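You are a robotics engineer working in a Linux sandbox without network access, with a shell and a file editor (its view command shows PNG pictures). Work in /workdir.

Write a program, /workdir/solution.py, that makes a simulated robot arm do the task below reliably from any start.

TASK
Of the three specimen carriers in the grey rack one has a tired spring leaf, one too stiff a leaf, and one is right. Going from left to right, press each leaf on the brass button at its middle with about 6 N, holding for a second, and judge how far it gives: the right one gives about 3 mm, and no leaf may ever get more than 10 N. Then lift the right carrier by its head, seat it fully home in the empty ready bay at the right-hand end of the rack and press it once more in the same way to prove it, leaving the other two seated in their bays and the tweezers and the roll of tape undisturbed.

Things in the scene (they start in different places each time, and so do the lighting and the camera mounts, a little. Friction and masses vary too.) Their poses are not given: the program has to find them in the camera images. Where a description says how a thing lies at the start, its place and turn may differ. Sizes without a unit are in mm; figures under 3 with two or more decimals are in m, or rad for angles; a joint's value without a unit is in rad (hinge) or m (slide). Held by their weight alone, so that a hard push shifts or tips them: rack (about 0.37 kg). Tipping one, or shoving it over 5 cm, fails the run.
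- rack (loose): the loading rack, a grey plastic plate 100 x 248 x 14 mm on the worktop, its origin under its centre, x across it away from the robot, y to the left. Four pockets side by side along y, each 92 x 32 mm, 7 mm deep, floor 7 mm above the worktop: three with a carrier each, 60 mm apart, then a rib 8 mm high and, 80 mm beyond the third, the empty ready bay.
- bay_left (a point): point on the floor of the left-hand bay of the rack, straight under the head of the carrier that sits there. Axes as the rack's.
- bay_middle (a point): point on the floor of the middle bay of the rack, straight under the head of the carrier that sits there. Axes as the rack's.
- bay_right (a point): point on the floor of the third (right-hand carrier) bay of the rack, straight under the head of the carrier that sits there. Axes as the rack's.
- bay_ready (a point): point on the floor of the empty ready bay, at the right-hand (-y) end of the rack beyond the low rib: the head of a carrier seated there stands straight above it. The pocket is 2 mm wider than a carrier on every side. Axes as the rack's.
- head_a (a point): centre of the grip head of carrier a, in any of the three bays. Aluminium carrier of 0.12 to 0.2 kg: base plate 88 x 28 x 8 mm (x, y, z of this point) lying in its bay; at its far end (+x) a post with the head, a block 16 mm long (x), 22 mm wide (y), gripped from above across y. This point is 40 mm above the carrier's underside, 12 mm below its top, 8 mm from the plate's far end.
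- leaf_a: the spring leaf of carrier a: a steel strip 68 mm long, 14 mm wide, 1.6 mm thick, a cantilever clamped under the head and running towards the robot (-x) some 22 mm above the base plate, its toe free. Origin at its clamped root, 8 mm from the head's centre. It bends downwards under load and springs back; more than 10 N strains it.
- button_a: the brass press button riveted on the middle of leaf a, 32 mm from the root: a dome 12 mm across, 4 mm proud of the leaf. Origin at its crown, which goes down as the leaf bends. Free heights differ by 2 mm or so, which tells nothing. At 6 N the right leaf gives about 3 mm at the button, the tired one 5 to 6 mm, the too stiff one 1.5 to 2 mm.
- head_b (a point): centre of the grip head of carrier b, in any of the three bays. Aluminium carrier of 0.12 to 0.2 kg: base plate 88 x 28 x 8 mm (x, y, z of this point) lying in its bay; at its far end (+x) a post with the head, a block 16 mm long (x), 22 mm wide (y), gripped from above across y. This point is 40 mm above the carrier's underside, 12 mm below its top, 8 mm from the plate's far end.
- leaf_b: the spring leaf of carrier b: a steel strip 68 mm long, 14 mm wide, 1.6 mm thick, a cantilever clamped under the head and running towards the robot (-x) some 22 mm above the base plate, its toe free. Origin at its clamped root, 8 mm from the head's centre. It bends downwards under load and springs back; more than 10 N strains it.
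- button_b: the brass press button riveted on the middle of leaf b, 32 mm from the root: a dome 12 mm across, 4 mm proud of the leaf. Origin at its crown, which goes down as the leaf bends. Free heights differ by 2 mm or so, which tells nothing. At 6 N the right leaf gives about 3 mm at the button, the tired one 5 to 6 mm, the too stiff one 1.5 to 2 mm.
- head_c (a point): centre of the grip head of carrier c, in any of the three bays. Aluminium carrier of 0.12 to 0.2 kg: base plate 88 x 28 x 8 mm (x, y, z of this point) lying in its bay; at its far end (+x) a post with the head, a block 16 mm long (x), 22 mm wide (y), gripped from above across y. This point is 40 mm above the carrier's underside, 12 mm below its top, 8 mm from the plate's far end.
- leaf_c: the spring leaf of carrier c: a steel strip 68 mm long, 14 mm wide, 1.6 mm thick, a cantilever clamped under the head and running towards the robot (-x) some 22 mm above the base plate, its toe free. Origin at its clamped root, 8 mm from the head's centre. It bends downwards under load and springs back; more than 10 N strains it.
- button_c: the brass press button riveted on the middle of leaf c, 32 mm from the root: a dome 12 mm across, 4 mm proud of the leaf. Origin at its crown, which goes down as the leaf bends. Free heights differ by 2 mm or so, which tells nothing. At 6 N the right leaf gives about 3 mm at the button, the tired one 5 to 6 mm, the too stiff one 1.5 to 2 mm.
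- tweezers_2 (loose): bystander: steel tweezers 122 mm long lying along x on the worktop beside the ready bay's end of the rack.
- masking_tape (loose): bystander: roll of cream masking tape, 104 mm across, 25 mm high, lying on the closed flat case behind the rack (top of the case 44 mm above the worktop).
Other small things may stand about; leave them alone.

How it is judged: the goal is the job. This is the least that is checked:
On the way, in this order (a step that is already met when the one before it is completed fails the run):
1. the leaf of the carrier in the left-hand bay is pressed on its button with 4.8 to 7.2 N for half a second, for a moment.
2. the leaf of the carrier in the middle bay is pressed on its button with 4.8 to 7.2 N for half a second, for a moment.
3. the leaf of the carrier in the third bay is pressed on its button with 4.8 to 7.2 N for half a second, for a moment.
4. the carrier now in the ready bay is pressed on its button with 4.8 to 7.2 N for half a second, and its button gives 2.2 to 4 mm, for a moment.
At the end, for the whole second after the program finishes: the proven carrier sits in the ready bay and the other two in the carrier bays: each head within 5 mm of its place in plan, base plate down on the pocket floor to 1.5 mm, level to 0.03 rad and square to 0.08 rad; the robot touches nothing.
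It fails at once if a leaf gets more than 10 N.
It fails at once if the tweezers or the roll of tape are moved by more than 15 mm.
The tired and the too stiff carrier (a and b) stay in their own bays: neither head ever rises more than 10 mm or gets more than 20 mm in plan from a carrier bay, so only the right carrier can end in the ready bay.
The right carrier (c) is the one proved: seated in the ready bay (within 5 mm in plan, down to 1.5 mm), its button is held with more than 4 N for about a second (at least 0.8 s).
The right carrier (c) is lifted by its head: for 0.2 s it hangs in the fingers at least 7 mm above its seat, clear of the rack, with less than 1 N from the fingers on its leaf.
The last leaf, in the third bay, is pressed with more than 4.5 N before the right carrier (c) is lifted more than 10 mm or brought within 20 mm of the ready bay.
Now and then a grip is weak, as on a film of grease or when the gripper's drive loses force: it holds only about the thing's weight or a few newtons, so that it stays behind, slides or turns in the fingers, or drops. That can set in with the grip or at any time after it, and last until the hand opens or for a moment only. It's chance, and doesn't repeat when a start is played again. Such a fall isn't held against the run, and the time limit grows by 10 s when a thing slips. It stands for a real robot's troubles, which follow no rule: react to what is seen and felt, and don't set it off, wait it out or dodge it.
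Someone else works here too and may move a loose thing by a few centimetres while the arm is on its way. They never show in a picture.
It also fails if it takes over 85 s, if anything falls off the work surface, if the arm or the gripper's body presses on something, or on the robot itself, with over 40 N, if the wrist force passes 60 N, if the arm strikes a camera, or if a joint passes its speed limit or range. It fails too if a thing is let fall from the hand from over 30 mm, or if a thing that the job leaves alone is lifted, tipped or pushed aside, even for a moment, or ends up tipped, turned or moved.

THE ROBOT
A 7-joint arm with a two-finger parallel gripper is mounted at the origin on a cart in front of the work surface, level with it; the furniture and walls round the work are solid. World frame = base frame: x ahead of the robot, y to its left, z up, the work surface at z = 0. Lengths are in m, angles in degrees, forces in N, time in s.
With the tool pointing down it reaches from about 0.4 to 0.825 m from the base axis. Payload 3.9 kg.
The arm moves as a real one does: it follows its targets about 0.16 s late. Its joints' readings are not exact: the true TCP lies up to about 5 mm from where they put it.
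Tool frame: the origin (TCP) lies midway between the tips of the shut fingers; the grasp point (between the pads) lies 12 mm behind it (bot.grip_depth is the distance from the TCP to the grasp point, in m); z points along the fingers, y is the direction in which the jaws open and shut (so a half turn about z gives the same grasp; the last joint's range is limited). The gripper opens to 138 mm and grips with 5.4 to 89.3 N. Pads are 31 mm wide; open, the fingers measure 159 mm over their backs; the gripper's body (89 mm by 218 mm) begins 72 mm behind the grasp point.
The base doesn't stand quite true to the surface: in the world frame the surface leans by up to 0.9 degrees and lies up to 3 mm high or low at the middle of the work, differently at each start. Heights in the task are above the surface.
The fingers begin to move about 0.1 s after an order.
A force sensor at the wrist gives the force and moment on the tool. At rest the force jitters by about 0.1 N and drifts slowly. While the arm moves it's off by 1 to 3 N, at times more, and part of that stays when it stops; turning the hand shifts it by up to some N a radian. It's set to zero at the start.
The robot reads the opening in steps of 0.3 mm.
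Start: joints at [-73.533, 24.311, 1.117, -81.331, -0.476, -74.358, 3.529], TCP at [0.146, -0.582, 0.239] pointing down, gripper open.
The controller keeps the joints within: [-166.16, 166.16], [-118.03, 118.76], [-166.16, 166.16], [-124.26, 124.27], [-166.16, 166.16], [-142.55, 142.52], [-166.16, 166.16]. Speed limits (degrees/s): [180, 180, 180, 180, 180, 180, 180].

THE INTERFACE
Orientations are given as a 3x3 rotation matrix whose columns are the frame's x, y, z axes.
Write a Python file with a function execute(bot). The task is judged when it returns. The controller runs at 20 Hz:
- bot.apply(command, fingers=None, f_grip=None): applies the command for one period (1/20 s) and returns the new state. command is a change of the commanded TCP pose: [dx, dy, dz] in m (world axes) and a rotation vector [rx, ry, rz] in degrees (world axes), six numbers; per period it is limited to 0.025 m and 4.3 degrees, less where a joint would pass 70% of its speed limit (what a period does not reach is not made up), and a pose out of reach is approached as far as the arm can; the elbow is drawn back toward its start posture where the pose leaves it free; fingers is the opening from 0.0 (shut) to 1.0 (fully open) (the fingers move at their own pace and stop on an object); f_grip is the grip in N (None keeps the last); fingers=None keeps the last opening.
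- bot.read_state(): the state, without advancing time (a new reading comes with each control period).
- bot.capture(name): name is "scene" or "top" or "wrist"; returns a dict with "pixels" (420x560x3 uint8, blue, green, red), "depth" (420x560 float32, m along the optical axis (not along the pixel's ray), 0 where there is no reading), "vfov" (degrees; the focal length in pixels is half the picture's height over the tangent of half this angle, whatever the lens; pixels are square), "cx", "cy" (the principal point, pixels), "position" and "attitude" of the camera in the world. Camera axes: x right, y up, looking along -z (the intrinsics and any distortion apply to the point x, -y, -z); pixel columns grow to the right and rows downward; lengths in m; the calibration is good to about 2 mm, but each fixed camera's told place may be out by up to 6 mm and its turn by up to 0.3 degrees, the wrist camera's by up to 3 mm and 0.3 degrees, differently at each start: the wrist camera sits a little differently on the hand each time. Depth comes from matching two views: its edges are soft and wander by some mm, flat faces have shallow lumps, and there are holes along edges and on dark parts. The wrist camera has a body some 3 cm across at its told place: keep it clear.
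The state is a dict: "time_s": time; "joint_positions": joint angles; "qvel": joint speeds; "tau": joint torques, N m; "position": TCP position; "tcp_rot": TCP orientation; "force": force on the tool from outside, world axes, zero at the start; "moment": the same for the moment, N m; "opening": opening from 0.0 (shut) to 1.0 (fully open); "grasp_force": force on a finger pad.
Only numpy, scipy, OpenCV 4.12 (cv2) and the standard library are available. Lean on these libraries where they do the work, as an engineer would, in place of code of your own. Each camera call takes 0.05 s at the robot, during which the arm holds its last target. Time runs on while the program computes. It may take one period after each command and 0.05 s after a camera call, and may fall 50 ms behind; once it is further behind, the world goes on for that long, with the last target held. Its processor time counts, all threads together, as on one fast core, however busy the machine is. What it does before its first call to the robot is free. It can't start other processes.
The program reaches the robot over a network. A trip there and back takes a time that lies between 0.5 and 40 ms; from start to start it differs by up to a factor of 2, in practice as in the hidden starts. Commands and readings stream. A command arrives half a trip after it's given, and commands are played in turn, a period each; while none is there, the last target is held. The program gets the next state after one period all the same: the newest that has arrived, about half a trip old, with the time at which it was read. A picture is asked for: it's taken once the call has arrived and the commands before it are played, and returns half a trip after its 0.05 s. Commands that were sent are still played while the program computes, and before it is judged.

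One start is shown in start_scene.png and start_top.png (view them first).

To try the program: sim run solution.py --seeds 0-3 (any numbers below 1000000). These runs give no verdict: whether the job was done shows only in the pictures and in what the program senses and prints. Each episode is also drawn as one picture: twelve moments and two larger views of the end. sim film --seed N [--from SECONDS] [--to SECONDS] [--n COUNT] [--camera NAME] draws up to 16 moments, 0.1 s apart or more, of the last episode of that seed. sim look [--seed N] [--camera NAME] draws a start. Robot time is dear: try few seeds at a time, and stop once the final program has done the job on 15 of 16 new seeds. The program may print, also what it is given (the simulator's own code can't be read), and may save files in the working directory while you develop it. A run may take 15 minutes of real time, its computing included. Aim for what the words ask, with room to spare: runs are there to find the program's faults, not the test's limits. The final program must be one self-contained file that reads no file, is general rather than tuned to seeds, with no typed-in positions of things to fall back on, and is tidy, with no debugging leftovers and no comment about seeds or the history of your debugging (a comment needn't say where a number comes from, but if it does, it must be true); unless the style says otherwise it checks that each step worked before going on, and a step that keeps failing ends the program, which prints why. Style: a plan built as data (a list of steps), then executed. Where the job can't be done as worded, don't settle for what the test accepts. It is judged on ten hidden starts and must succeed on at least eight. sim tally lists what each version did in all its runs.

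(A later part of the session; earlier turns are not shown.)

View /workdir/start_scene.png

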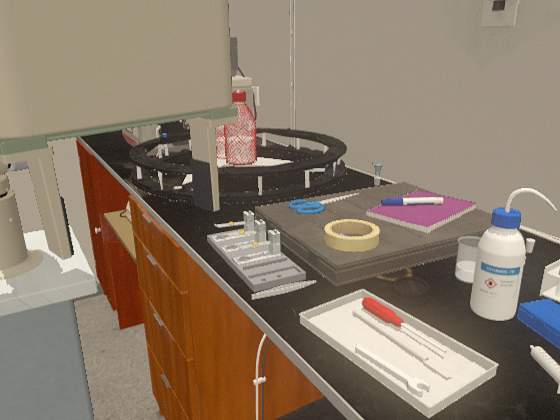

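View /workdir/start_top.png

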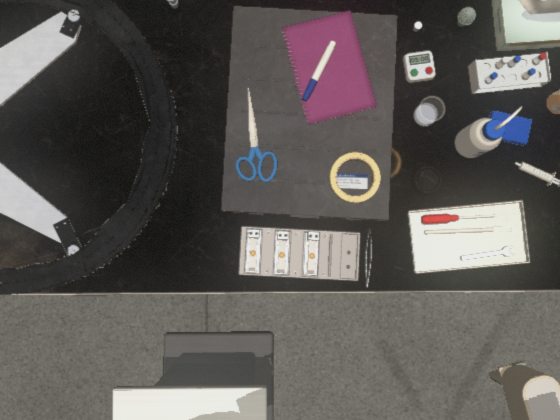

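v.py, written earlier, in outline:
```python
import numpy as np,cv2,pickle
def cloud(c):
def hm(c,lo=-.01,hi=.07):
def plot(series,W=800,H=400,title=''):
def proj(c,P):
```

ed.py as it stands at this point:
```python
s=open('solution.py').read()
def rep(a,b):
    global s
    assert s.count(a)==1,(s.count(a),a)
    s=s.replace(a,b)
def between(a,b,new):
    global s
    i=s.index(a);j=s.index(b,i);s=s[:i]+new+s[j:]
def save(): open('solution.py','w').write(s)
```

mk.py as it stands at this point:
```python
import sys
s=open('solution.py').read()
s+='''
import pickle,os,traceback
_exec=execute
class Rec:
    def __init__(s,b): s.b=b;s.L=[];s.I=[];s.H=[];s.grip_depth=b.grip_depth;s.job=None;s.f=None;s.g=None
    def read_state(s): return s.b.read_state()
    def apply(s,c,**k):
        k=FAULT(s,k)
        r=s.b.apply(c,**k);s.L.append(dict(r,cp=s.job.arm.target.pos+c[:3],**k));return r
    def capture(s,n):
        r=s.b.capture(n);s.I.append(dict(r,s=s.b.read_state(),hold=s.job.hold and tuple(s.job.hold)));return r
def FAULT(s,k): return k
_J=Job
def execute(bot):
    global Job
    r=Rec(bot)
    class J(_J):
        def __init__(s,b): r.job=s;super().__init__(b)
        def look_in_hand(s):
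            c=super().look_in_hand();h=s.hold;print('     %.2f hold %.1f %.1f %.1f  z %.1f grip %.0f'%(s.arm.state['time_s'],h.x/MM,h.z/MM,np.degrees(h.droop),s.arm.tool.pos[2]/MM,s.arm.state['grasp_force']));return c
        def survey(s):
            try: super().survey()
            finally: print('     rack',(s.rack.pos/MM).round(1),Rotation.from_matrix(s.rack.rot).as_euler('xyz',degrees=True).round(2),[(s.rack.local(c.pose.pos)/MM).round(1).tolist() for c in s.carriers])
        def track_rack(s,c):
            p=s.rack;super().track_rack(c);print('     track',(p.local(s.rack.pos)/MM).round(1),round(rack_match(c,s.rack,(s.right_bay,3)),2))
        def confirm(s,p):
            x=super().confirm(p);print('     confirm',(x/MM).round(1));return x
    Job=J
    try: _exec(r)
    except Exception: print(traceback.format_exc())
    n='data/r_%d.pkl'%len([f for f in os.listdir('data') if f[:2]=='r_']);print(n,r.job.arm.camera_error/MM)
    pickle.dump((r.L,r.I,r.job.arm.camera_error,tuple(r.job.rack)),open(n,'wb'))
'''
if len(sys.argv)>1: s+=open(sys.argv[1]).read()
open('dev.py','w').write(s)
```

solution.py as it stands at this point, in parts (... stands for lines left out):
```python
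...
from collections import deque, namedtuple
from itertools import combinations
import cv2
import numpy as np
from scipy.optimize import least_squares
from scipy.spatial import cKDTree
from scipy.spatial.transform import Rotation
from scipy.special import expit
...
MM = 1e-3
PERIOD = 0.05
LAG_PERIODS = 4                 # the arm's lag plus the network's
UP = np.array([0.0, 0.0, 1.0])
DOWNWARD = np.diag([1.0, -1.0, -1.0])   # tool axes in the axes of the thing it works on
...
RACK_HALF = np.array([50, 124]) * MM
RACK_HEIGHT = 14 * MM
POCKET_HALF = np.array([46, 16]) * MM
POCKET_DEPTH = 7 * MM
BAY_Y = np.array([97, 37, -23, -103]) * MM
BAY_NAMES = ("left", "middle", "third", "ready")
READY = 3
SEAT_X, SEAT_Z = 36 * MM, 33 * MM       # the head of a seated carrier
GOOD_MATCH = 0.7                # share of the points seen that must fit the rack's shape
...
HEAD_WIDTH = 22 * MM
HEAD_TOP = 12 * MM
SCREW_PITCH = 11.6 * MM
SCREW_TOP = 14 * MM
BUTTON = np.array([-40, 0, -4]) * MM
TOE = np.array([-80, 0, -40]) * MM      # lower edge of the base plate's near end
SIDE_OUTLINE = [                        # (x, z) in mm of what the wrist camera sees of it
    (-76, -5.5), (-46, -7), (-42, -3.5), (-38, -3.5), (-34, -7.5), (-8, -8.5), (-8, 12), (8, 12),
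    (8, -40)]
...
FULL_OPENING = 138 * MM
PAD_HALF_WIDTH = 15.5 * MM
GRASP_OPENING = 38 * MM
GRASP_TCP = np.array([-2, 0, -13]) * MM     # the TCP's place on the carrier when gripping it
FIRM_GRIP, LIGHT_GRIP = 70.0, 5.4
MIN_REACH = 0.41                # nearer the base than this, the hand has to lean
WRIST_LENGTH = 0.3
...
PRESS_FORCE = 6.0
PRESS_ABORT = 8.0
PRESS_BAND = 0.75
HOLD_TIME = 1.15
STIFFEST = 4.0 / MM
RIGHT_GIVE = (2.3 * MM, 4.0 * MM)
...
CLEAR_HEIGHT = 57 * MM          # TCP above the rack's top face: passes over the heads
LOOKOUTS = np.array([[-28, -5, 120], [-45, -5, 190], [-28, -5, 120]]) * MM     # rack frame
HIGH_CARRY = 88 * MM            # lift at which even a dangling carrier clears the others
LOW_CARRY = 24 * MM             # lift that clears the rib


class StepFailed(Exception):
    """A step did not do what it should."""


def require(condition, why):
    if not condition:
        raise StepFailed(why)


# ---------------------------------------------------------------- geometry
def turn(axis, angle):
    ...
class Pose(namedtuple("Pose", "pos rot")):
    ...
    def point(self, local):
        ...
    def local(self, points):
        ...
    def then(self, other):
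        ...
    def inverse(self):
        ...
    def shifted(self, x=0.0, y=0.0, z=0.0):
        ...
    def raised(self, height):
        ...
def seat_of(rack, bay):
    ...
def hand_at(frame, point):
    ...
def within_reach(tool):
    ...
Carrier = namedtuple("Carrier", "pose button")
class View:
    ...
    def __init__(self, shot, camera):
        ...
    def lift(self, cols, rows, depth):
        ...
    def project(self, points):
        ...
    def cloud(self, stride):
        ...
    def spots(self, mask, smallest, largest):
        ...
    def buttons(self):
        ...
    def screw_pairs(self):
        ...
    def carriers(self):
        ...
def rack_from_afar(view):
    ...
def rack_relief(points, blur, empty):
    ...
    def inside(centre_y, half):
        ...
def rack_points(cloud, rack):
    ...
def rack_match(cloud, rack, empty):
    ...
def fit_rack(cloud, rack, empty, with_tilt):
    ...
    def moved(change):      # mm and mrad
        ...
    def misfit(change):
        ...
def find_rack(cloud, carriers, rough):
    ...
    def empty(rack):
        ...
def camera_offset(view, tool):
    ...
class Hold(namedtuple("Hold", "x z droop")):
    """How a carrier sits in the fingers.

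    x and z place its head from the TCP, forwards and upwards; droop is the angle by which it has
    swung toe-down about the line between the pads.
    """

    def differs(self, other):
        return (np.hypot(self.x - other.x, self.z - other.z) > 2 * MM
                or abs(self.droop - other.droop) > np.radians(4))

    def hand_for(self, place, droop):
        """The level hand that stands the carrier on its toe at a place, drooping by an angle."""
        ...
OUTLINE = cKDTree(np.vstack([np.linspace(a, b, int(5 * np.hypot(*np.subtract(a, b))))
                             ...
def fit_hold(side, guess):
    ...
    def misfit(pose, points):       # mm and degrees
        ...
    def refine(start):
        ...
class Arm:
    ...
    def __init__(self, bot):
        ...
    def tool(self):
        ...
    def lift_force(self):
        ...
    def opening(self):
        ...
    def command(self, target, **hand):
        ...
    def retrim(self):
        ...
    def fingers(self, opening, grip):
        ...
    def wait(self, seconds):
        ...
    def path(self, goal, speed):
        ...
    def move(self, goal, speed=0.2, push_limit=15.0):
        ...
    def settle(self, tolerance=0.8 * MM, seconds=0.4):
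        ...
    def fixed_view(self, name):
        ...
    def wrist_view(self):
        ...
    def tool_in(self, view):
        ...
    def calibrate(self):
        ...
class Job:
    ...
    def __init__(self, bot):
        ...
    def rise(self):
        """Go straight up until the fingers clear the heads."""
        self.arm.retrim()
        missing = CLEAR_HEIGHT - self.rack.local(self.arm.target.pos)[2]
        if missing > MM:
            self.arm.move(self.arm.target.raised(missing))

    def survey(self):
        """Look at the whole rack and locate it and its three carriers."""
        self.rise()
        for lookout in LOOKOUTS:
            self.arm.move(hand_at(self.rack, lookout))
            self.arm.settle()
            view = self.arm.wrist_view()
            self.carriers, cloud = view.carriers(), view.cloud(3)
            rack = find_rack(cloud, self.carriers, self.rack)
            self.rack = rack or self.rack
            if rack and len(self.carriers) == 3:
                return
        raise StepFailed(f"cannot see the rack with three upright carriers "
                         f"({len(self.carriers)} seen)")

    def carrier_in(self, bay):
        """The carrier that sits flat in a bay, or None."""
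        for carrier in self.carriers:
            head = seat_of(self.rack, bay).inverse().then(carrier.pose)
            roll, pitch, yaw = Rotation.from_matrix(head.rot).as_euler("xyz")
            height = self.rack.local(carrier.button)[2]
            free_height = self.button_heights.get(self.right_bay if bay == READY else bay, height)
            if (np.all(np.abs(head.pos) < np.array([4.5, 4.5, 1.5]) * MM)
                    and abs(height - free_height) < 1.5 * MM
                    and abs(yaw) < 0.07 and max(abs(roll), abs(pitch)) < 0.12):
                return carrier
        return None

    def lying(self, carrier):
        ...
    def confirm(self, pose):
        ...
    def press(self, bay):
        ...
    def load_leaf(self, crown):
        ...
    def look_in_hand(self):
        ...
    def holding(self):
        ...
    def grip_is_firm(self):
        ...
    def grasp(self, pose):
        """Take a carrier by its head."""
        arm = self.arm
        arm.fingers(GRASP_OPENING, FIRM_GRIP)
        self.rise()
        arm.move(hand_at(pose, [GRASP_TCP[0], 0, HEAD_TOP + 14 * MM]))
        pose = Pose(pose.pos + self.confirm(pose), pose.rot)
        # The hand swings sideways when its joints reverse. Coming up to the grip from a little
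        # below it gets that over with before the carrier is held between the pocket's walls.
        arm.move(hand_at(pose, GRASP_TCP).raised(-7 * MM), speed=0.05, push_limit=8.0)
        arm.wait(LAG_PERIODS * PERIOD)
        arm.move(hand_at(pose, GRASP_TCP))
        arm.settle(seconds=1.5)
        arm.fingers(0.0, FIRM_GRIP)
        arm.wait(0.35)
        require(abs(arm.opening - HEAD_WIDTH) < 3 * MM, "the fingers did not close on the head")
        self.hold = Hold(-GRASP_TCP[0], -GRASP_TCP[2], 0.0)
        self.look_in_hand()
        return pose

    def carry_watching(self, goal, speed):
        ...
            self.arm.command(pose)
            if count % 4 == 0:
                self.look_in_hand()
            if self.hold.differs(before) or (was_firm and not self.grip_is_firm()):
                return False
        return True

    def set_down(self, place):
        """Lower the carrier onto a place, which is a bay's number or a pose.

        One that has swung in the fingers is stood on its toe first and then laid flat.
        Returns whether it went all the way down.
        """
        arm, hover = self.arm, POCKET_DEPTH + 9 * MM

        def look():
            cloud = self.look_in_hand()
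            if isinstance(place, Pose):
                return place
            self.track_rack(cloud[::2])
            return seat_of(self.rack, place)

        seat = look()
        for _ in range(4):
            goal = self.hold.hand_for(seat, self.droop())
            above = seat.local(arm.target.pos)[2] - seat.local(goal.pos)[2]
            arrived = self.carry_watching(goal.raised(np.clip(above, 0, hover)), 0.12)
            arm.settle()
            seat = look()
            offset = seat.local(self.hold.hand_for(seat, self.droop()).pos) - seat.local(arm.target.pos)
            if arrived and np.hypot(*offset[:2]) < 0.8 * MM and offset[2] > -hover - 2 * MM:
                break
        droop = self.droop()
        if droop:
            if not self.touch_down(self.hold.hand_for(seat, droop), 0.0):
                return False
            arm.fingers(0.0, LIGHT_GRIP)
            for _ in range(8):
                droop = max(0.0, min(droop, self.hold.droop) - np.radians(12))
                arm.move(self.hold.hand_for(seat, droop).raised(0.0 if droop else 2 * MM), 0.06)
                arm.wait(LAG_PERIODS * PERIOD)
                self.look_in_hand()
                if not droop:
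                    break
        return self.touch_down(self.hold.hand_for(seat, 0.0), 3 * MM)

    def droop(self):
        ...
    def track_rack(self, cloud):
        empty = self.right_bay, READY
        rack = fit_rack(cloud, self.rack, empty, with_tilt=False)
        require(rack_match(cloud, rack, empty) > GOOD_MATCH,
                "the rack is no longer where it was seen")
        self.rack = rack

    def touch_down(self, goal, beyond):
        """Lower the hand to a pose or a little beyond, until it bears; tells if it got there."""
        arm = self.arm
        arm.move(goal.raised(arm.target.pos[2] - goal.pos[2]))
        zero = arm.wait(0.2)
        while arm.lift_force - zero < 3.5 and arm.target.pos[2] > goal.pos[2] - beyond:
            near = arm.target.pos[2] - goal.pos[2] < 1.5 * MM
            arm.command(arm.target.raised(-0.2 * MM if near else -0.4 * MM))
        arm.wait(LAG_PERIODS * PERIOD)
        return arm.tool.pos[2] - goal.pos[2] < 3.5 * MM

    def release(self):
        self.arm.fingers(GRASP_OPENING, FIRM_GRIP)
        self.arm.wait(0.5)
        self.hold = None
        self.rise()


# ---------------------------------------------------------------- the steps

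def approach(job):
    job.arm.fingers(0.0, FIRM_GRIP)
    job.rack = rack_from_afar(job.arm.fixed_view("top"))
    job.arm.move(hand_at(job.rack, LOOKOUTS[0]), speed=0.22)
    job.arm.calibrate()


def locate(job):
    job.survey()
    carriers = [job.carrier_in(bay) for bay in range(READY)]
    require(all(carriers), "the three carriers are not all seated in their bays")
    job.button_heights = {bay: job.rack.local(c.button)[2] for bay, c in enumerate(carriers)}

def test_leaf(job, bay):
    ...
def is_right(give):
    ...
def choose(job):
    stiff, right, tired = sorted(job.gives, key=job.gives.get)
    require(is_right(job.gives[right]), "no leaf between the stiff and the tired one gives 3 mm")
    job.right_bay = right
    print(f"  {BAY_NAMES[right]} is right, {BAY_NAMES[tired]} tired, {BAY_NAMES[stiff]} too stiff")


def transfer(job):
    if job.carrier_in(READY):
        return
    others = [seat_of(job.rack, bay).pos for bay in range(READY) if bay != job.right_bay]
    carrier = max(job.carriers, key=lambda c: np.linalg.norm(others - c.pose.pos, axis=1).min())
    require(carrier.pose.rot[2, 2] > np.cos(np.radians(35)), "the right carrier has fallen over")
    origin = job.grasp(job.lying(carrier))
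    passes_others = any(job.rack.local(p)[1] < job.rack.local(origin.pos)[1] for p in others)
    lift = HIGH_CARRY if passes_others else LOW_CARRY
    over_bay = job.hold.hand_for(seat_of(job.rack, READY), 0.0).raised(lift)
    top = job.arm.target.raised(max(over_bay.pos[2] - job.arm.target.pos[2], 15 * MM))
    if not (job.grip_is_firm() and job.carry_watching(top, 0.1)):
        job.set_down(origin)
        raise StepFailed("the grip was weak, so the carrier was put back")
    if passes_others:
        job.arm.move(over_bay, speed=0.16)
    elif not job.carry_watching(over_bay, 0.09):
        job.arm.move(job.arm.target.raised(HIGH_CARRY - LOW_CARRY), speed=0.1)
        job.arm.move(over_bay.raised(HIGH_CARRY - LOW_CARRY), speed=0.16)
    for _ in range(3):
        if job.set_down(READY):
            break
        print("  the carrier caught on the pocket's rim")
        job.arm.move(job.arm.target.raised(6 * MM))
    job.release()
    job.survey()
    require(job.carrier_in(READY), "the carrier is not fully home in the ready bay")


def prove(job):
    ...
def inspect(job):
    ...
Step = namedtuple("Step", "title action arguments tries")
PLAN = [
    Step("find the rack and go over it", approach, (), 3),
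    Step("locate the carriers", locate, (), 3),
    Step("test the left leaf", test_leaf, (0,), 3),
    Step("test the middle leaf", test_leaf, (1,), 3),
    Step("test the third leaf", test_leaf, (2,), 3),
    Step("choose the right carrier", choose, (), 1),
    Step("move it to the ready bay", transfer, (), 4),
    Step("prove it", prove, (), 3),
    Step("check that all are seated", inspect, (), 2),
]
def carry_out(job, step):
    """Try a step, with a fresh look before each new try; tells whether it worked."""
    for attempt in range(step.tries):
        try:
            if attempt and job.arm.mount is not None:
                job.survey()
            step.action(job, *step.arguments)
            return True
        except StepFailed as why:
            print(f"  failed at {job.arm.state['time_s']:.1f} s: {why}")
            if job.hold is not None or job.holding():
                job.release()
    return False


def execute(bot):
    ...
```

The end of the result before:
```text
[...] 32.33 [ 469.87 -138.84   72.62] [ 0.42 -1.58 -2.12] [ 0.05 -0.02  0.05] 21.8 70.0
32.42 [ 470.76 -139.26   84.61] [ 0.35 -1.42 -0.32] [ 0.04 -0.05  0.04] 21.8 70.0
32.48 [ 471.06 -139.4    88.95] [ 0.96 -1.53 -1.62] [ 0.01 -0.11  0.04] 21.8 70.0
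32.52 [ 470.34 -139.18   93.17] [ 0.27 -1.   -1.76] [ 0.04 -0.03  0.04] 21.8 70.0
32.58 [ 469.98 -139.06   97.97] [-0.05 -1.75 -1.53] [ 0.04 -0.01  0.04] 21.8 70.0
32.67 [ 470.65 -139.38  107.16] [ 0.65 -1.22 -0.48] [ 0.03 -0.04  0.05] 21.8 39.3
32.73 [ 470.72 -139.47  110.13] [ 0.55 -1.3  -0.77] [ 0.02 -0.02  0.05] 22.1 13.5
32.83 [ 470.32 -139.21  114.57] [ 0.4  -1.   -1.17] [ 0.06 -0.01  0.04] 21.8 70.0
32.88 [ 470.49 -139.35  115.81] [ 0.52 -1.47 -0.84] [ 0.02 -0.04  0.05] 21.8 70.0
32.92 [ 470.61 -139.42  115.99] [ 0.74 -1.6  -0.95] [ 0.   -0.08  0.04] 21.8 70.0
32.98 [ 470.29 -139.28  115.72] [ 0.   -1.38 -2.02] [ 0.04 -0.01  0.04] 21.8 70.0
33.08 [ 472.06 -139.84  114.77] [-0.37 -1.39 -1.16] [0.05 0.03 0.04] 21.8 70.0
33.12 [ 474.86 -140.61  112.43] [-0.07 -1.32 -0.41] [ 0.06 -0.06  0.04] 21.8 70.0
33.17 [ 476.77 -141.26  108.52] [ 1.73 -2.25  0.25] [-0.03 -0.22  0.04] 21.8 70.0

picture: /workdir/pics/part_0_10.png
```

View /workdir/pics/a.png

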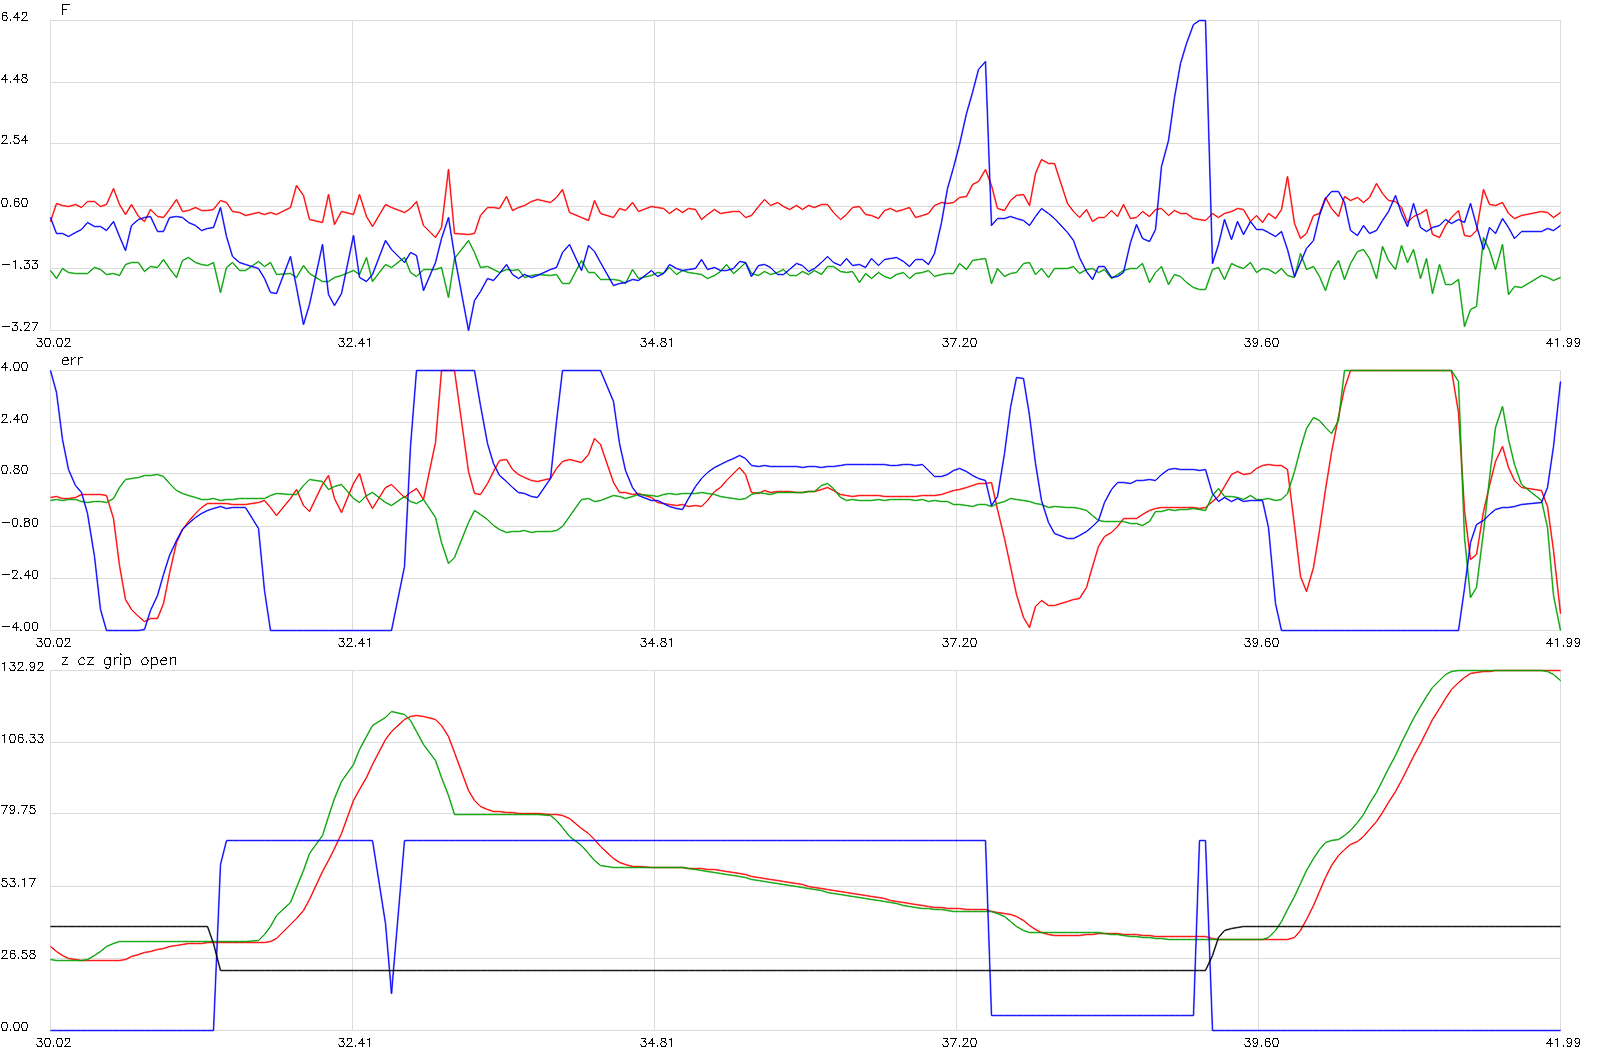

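```bash
cd /workdir; cat > t2.py <<'E'
from v import *
from solution import *
np.set_printoptions(precision=1,suppress=True,linewidth=200)
for n,rb in ((8,1),(9,2),(12,0)):
  L,I,e,r=pickle.load(open(f'data/r_{n}.pkl','rb'));r=Pose(*r)
  H=[c for c in I if c['hold']]
  H=[c for c in H if r.local(c['s']['position'])[1]<-.09]
  for c in (H[0],H[-1]):
    v=View(c,Pose(c['position']-c['s']['tcp_rot']@e,c['attitude']));cl=v.cloud(2)[::2];out=[]
    for d in ((0,0),(0,8),(0,-8),(0,15),(0,-15),(0,25),(0,-25),(0,40),(0,-40),(8,0),(-8,0),(15,0),(-15,0),(30,0),(-30,0)):
      f=fit_rack(cl,r.shifted(d[0]*MM,d[1]*MM),(rb,3),False);out.append('%s:%.0f/%.2f'%(d,np.linalg.norm(f.pos-r.pos)/MM,rack_match(cl,f,(rb,3))))
    print(n,round(c['s']['position'][2],3),' '.join(out))
E
python3 t2.py
```

```text
8 0.125 (0, 0):1/0.92 (0, 8):1/0.92 (0, -8):1/0.92 (0, 15):1/0.92 (0, -15):1/0.92 (0, 25):1/0.92 (0, -25):1/0.92 (0, 40):1/0.92 (0, -40):1/0.92 (8, 0):1/0.92 (-8, 0):1/0.92 (15, 0):1/0.92 (-15, 0):1/0.92 (30, 0):1/0.92 (-30, 0):0/0.90
8 0.051 (0, 0):1/0.86 (0, 8):1/0.86 (0, -8):1/0.86 (0, 15):1/0.86 (0, -15):1/0.86 (0, 25):1/0.86 (0, -25):1/0.86 (0, 40):1/0.86 (0, -40):1/0.86 (8, 0):1/0.86 (-8, 0):1/0.86 (15, 0):1/0.86 (-15, 0):1/0.86 (30, 0):1/0.86 (-30, 0):1/0.86
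9 0.053 (0, 0):1/0.90 (0, 8):1/0.90 (0, -8):1/0.90 (0, 15):1/0.90 (0, -15):1/0.90 (0, 25):1/0.90 (0, -25):1/0.90 (0, 40):1/0.90 (0, -40):1/0.90 (8, 0):1/0.90 (-8, 0):1/0.90 (15, 0):1/0.90 (-15, 0):1/0.90 (30, 0):1/0.90 (-30, 0):4/0.84
9 0.045 (0, 0):1/0.88 (0, 8):1/0.88 (0, -8):1/0.88 (0, 15):1/0.88 (0, -15):1/0.88 (0, 25):1/0.88 (0, -25):1/0.88 (0, 40):1/0.88 (0, -40):34/0.55 (8, 0):1/0.88 (-8, 0):1/0.88 (15, 0):1/0.88 (-15, 0):1/0.88 (30, 0):1/0.88 (-30, 0):1/0.85
12 0.124 (0, 0):1/0.90 (0, 8):1/0.90 (0, -8):1/0.90 (0, 15):1/0.90 (0, -15):1/0.90 (0, 25):1/0.90 (0, -25):1/0.90 (0, 40):1/0.90 (0, -40):25/0.64 (8, 0):1/0.90 (-8, 0):1/0.90 (15, 0):1/0.90 (-15, 0):1/0.90 (30, 0):1/0.90 (-30, 0):1/0.90
12 0.05 (0, 0):1/0.85 (0, 8):1/0.85 (0, -8):1/0.85 (0, 15):1/0.85 (0, -15):1/0.85 (0, 25):1/0.85 (0, -25):1/0.85 (0, 40):1/0.85 (0, -40):1/0.85 (8, 0):1/0.85 (-8, 0):1/0.85 (15, 0):1/0.85 (-15, 0):1/0.85 (30, 0):1/0.85 (-30, 0):16/0.75
```

```bash
cd /workdir; python3 - <<'E'
from ed import *
between("    def survey(self):","    def carrier_in",'''    def survey(self):
        """Look at the whole rack and locate it and the carriers that are not in the hand."""
        self.rise()
        for lookout in LOOKOUTS:
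            self.arm.move(hand_at(self.rack, lookout))
            self.arm.settle()
            view = self.arm.wrist_view()
            self.carriers = [carrier for carrier in view.carriers()
                             if self.rack.local(carrier.pose.pos)[2] < 2 * CLEAR_HEIGHT]
            rack = find_rack(view.cloud(3), self.carriers, self.rack)
            self.rack = rack or self.rack
            if rack and len(self.carriers) == (2 if self.hold else 3):
                return
        raise StepFailed(f"cannot see the rack with its carriers upright "
                         f"({len(self.carriers)} seen)")

''')
between("    def set_down(self, place):","    def touch_down",'''    def cross(self, lift):
        """Take the carrier up to a height and across until it is over the ready bay."""
        over_bay = self.hold.hand_for(seat_of(self.rack, READY), 0.0)
        if lift < HIGH_CARRY and self.carry_watching(over_bay.raised(lift), 0.09):
            return
        over_bay = over_bay.raised(HIGH_CARRY)
        missing = over_bay.pos[2] - self.arm.target.pos[2]
        if missing > 5 * MM:
            self.arm.move(self.arm.target.raised(missing), speed=0.1)
        self.arm.move(over_bay, speed=0.16)

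    def look_at(self, place):
        """Look at the carrier and the rack; returns the pose for a place, a bay or a pose."""
        cloud = self.look_in_hand()[::2]
        if isinstance(place, Pose):
            return place
        empty = self.right_bay, READY
        rack = fit_rack(cloud, self.rack, empty, with_tilt=False)
        if np.linalg.norm(rack.pos - self.rack.pos) > 5 * MM:
            rack = fit_rack(cloud, rack, empty, with_tilt=False)
        if rack_match(cloud, rack, empty) < GOOD_MATCH:
            raise RackLost("the rack is no longer where it was seen")
        self.rack = rack
        return seat_of(rack, place)

    def line_up(self, place):
        """Bring the carrier's lowest edge to just above a place; returns the place's pose."""
        hover = POCKET_DEPTH + 9 * MM

        def offset():
            goal = self.hold.hand_for(seat, self.hold.clear_droop)
            return goal, seat.local(self.arm.target.pos) - seat.local(goal.pos)

        seat = self.look_at(place)
        for _ in range(4):
            goal, away = offset()
            self.carry_watching(goal.raised(np.clip(away[2], 0, hover)), 0.12)
            self.arm.settle()
            seat = self.look_at(place)
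            _, away = offset()
            if np.hypot(*away[:2]) < MM and away[2] < hover + 3 * MM:
                break
        return seat

    def set_down(self, place):
        """Lower the carrier onto a place; tells whether it went all the way down.

        One that has swung in the fingers is stood on its toe first and then laid flat.
        """
        seat = self.line_up(place)
        droop = self.hold.clear_droop
        if droop:
            if not self.touch_down(self.hold.hand_for(seat, droop), 0.0):
                return False
            self.arm.fingers(0.0, LIGHT_GRIP)
            while droop:
                droop = max(0.0, droop - np.radians(15))
                self.arm.move(self.hold.hand_for(seat, droop).raised(0.0 if droop else MM), 0.06)
                self.arm.wait(LAG_PERIODS * PERIOD)
                self.look_in_hand()
        return self.touch_down(self.hold.hand_for(seat, 0.0), 3 * MM)

    def seat_in_ready_bay(self):
        for _ in range(3):
            try:
                if self.set_down(READY):
                    return
                print("  the carrier caught on the pocket's rim")
                self.arm.move(self.arm.target.raised(10 * MM))
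            except RackLost as why:
                print(f"  {why}")
                self.arm.move(self.arm.target.raised(HIGH_CARRY))
                self.survey()
                self.cross(HIGH_CARRY)
        raise StepFailed("the carrier does not go down into the ready bay")

''')
between("    def release(self):","# ---------------------------------------------------------------- the steps",'''    def release(self):
        self.arm.fingers(GRASP_OPENING, LIGHT_GRIP)
        self.arm.wait(0.5)
        self.hold = None
        self.rise()

    def free_hand(self):
        """After a failure: stand whatever is held on what lies below it, and let go."""
        if self.hold is None:
            return
        if self.holding():
            height = self.rack.local(self.arm.target.pos)[2] - SEAT_Z - GRASP_TCP[2]
            self.touch_down(self.arm.target.raised(-height), POCKET_DEPTH)
        self.release()


''')
rep('''        require(abs(arm.opening - HEAD_WIDTH) < 3 * MM, "the fingers did not close on the head")
        self.hold = Hold(-GRASP_TCP[0], -GRASP_TCP[2], 0.0)
''','''        self.hold = Hold(-GRASP_TCP[0], -GRASP_TCP[2], 0.0)
        require(abs(arm.opening - HEAD_WIDTH) < 3 * MM, "the fingers did not close on the head")
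''')
rep('''    def differs(self, other):''','''    @property
    def clear_droop(self):
        """The droop, or zero if it is too small to tell."""
        return self.droop if self.droop > np.radians(3) else 0.0

    def differs(self, other):''')
rep('''def require(''','''class RackLost(StepFailed):
    """The rack is not found where it was last seen."""


def require(''')
between("def transfer(job):","def prove",'''def transfer(job):
    if job.carrier_in(READY):
        return
    others = [seat_of(job.rack, bay).pos for bay in range(READY) if bay != job.right_bay]
    carrier = max(job.carriers, key=lambda c: np.linalg.norm(others - c.pose.pos, axis=1).min())
    require(carrier.pose.rot[2, 2] > np.cos(np.radians(35)), "the right carrier has fallen over")
    in_own_bay = job.carrier_in(job.right_bay) is not None
    origin = job.grasp(job.lying(carrier))
    require(job.grip_is_firm(), "the grip is weak")
    passes_others = any(job.rack.local(p)[1] < job.rack.local(origin.pos)[1] for p in others)
    lift = HIGH_CARRY if passes_others else LOW_CARRY
    lift_off = job.rack.local(origin.pos)[2] - SEAT_Z
    if not job.carry_watching(job.arm.target.raised(max(lift - lift_off, 15 * MM)), 0.1):
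        job.set_down(job.right_bay if in_own_bay else origin)
        raise StepFailed("the carrier slipped and was put back")
    job.cross(lift)
    job.seat_in_ready_bay()
    job.release()
    job.survey()
    require(job.carrier_in(READY), "the carrier is not fully home in the ready bay")


''')
rep('''            if job.hold is not None or job.holding():
                job.release()
''','''            job.free_hand()
''')
rep('''        arm.move(goal.raised(arm.target.pos[2] - goal.pos[2]))
''','''        for pose in arm.path(goal.raised(arm.target.pos[2] - goal.pos[2]), 0.1):
            arm.command(pose)
''')
rep('''        self.arm.wait(0.5)
        self.hold = None
        self.rise()
''','''        self.arm.wait(0.5)
        self.hold = None
''')
save()
E
python3 - <<'E'
s=open('/workdir/mk.py').read()
a=s.index("        def track_rack");b=s.index("        def confirm")
s=s[:a]+'''        def look_at(s,c):
            p=s.rack;r=super().look_at(c);print('     track',(p.local(s.rack.pos)/MM).round(1));return r
'''+s[b:]
open('/workdir/mk.py','w').write(s)
E
cat > f1.py <<'E'

# fault injection: (rack y, right bay, delay after grip, kind)
CASES=CASES_HERE
def pick(job):
    job.case=min(CASES,key=lambda c:abs(c[0]-job.rack.pos[1]*1e3));job.right_bay=job.case[1];print('CASE',job.case)
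PLAN=PLAN[:2]+[Step('pick',pick,(),1),PLAN[6],PLAN[8]]
def FAULT(s,k):
    j=s.job;t=j.arm.state['time_s']
    if s.g=='done' or not hasattr(j,'case'): return k
    if s.f is None and j.hold: s.f=t
    if s.f is None or t<s.f+j.case[2]: return k
    if k.get('fingers',0)>.1: s.g='done';return k
    if j.case[3]=='drop':
        if t<s.f+j.case[2]+.25: return dict(fingers=26/138,f_grip=70)
        s.g='done';return dict(fingers=0.,f_grip=70)
    if s.g is None: s.g=21.7;s.n=0
    if j.arm.state['grasp_force']>j.case[3] and s.n<8: s.g+=.1;s.n+=1
    if len(j.case)>4 and t>s.f+j.case[2]+j.case[4]: s.g='done';return dict(fingers=0.,f_grip=70)
    return dict(fingers=s.g/138,f_grip=5.4)
E
sed "s/CASES_HERE/[(-89,1,.55,'drop'),(-190,0,2.0,'drop'),(-260,0,3.0,'drop'),(-148,1,1.3,4.0)]/" f1.py > f.py; python3 mk.py f.py; sim run dev.py --seeds 1-4 | grep -v confirm
```

```text
seed 1: ran (26.56 s, 0.42 s of it while the program computed)
  peaks (forces smoothed over 0.04 s; joint_speed as a share of its limit): {'wrist_N': 5.66, 'joint_speed': 0.17}
  printed:
    0.0 s: find the rack and go over it
    4.0 s: locate the carriers
         rack [429.9 -89.1  13.3] [0.21 1.25 2.3 ] [[35.0, 97.1, 32.9], [35.4, 36.8, 32.8], [35.6, -21.5, 33.1]]
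    4.6 s: pick
    CASE (-89, 1, 0.55, 'drop')
    4.6 s: move it to the ready bay
         8.31 hold 2.1 13.3 -0.8  z 33.2 grip 70
         8.56 hold 2.2 13.3 -0.5  z 34.1 grip 70
         8.81 hold 2.1 13.4 -0.4  z 48.6 grip 70
         9.06 hold 2.0 4.4 -0.5  z 74.3 grip 0
         9.06 hold 18.1 -15.3 0.6  z 74.3 grip 0
         track [-0.4  0.   0.4]
         9.44 hold 36.6 -19.1 17.4  z 93.2 grip 0
      failed at 10.0 s: the carrier has left the fingers
         rack [429.7 -89.4  13.4] [0.1  1.34 2.51] [[35.5, 97.2, 32.9], [35.1, 38.7, 33.2], [35.6, -21.3, 33.1]]
         15.94 hold 2.5 13.4 -0.8  z 32.8 grip 70
         16.20 hold 2.5 13.4 -0.9  z 34.3 grip 70
         16.45 hold 2.6 13.4 -0.4  z 49.0 grip 70
         16.70 hold 2.2 13.5 -0.5  z 74.1 grip 70
         16.95 hold 2.4 13.4 -0.9  z 100.0 grip 70
         18.15 hold 2.5 13.4 -0.5  z 122.9 grip 70
         track [0.7 1.1 0.1]
         18.40 hold 2.4 13.4 -0.7  z 119.0 grip 70
         18.66 hold 2.5 13.4 -0.7  z 101.7 grip 70
         18.91 hold 2.5 13.4 -0.6  z 73.0 grip 70
         19.36 hold 2.4 13.4 -0.5  z 48.5 grip 70
         track [ 0.1 -0.5  0.2]
         rack [429.9 -88.9  13.3] [0.08 1.29 2.73] [[35.7, 96.8, 32.9], [35.1, -102.8, 33.1], [35.4, -22.4, 33.0]]
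    24.7 s: check that all are seated
         rack [429.8 -88.8  13.3] [0.08 1.31 2.45] [[35.2, 97.1, 32.7], [35.6, -103.0, 33.1], [35.6, -22.2, 33.2]]
    Done: the right carrier is seated in the ready bay and proved.
    data/r_17.pkl [-2.86995171 -1.8         0.        ]
seed 2: ran (22.99 s, 0.77 s of it while the program computed)
  peaks (forces smoothed over 0.04 s; joint_speed as a share of its limit): {'wrist_N': 3.8, 'joint_speed': 0.15}
  printed:
    0.0 s: find the rack and go over it
    3.7 s: locate the carriers
         rack [ 427.7 -190.6   10.7] [ 0.63  0.36 -3.74] [[35.6, 97.3, 32.8], [35.1, 37.2, 33.1], [35.8, -22.3, 33.1]]
    4.3 s: pick
    CASE (-190, 0, 2.0, 'drop')
    4.3 s: move it to the ready bay
         8.27 hold 1.6 13.4 -0.3  z 31.9 grip 70
         8.52 hold 2.0 13.4 -0.1  z 33.0 grip 70
         8.77 hold 1.7 13.4 -0.3  z 47.6 grip 70
         9.02 hold 1.8 13.3 -0.3  z 73.0 grip 70
         9.27 hold 1.6 13.4 -0.4  z 99.0 grip 70
      failed at 10.8 s: the carrier has left the fingers
         rack [ 428.  -190.9   10.8] [ 0.49  0.35 -3.47] [[37.1, -22.8, 32.6], [35.3, 36.8, 33.0]]
      failed at 15.0 s: cannot see the rack with its carriers upright (2 seen)
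         rack [ 427.9 -190.8   10.8] [ 0.45  0.3  -3.49] [[37.3, -22.6, 32.6], [35.2, 36.8, 32.8]]
      failed at 18.5 s: cannot see the rack with its carriers upright (2 seen)
         rack [ 427.8 -190.9   10.9] [ 0.46  0.36 -3.48] [[37.4, -22.5, 32.8], [35.4, 36.4, 32.9]]
      failed at 21.5 s: cannot see the rack with its carriers upright (2 seen)
    Stopped: could not move it to the ready bay.
    data/r_18.pkl [-3.72252206  0.6         0.        ]
seed 3: ran (24.72 s, 0.79 s of it while the program computed)
  peaks (forces smoothed over 0.04 s; joint_speed as a share of its limit): {'wrist_N': 3.04, 'joint_speed': 0.14}
  printed:
    0.0 s: find the rack and go over it
    3.9 s: locate the carriers
         rack [ 421.1 -259.7   10.3] [ 0.54 -0.33 -0.1 ] [[34.7, 96.2, 32.8], [36.3, 36.1, 32.7], [35.2, -23.2, 32.6]]
    4.8 s: pick
    CASE (-260, 0, 3.0, 'drop')
    4.8 s: move it to the ready bay
         8.87 hold 1.8 13.2 -0.3  z 31.1 grip 70
         9.12 hold 1.8 13.2 -0.7  z 32.1 grip 70
         9.37 hold 1.9 13.2 -0.7  z 46.9 grip 70
         9.62 hold 1.8 13.1 -0.6  z 72.4 grip 70
         9.87 hold 2.0 13.3 -0.4  z 98.6 grip 70
         11.43 hold 2.0 13.1 -0.8  z 118.3 grip 70
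         track [0.7 0.3 0.4]
         11.68 hold 1.9 13.0 -0.9  z 115.6 grip 70
         11.93 hold 1.9 13.2 -1.0  z 99.9 grip 70
      failed at 12.5 s: the carrier has left the fingers
         rack [ 420.6 -259.    10.4] [ 0.44 -0.34 -0.04] [[36.7, 35.2, 32.7], [35.6, -23.0, 32.7]]
      failed at 16.7 s: cannot see the rack with its carriers upright (2 seen)
         rack [ 420.5 -259.    10.4] [ 0.44 -0.37  0.01] [[36.9, 35.1, 32.7], [35.8, -23.3, 32.7]]
      failed at 20.1 s: cannot see the rack with its carriers upright (2 seen)
         rack [ 420.5 -258.8   10.4] [ 0.46 -0.39  0.16] [[36.9, 35.0, 32.6], [35.9, -23.6, 32.6]]
      failed at 23.2 s: cannot see the rack with its carriers upright (2 seen)
    Stopped: could not move it to the ready bay.
    data/r_16.pkl [-1.25079443  0.3         0.        ]
seed 4: ran (45.52 s, 0.48 s of it while the program computed)
  peaks (forces smoothed over 0.04 s; joint_speed as a share of its limit): {'wrist_N': 7.61, 'joint_speed': 0.16}
  printed:
    0.0 s: find the rack and go over it
    3.8 s: locate the carriers
         rack [ 435.3 -147.8   14.9] [-0.03  1.03 -3.67] [[35.1, 96.1, 32.4], [35.7, 37.0, 32.7], [35.6, -21.9, 32.7]]
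    4.3 s: pick
    CASE (-148, 1, 1.3, 4.0)
    4.3 s: move it to the ready bay
         8.47 hold 1.8 13.0 -0.1  z 34.2 grip 70
         8.72 hold 1.7 13.0 -0.4  z 35.2 grip 70
         8.97 hold 1.9 13.0 -0.7  z 50.0 grip 70
         9.22 hold 2.0 13.1 -0.7  z 75.5 grip 70
         9.47 hold 1.9 13.1 -0.7  z 101.7 grip 70
      failed at 10.7 s: the carrier has left the fingers
         rack [ 435.  -147.9   15.1] [-0.09  1.06 -3.44] [[51.1, 14.4, 39.8], [35.9, 96.6, 32.5], [34.9, -24.3, 32.7]]
      failed at 29.2 s: the hand ran into something
         rack [ 429.8 -147.7   15.2] [-0.1   1.06 -4.08] [[51.3, 14.4, 39.6], [36.1, 96.4, 32.5], [34.5, -23.1, 32.7]]
         34.43 hold -3.5 12.9 0.9  z 41.0 grip 70
         34.68 hold -3.6 12.8 0.2  z 42.0 grip 70
         34.93 hold -3.4 12.8 0.8  z 57.1 grip 70
         35.19 hold -3.4 12.7 0.9  z 82.3 grip 70
         35.44 hold -3.6 12.8 0.7  z 106.9 grip 70
         36.54 hold -3.2 12.7 -0.0  z 123.1 grip 70
         track [-4.5 -0.2  0. ]
         36.79 hold -3.4 12.8 0.8  z 121.3 grip 70
         37.04 hold -3.3 12.8 0.9  z 104.7 grip 70
         37.29 hold -3.4 12.8 0.4  z 76.2 grip 70
         37.69 hold -3.3 12.8 0.3  z 51.8 grip 70
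         track [ 0.  -0.4 -0.3]
         38.10 hold -3.5 12.7 1.0  z 50.6 grip 70
         track [ 0.1 -0.3 -0. ]
         rack [ 424.6 -147.9   15.2] [-0.12  1.09 -4.99] [[35.9, 96.1, 32.6], [36.0, -102.2, 32.8], [34.2, -23.6, 33.0]]
    43.6 s: check that all are seated
         rack [ 424.7 -147.6   15.2] [-0.11  1.06 -5.07] [[35.8, 96.0, 32.7], [35.9, -102.6, 32.7], [33.9, -23.5, 32.7]]
    Done: the right carrier is seated in the ready bay and proved.
    data/r_19.pkl [-0.65001404  0.2         0.        ]
seed 1 drawn, picture: /workdir/pics/film_24_1.png
seed 2 drawn, picture: /workdir/pics/film_24_2.png
seed 3 drawn, picture: /workdir/pics/film_24_3.png
seed 4 drawn, picture: /workdir/pics/film_24_4.png
4 run
```

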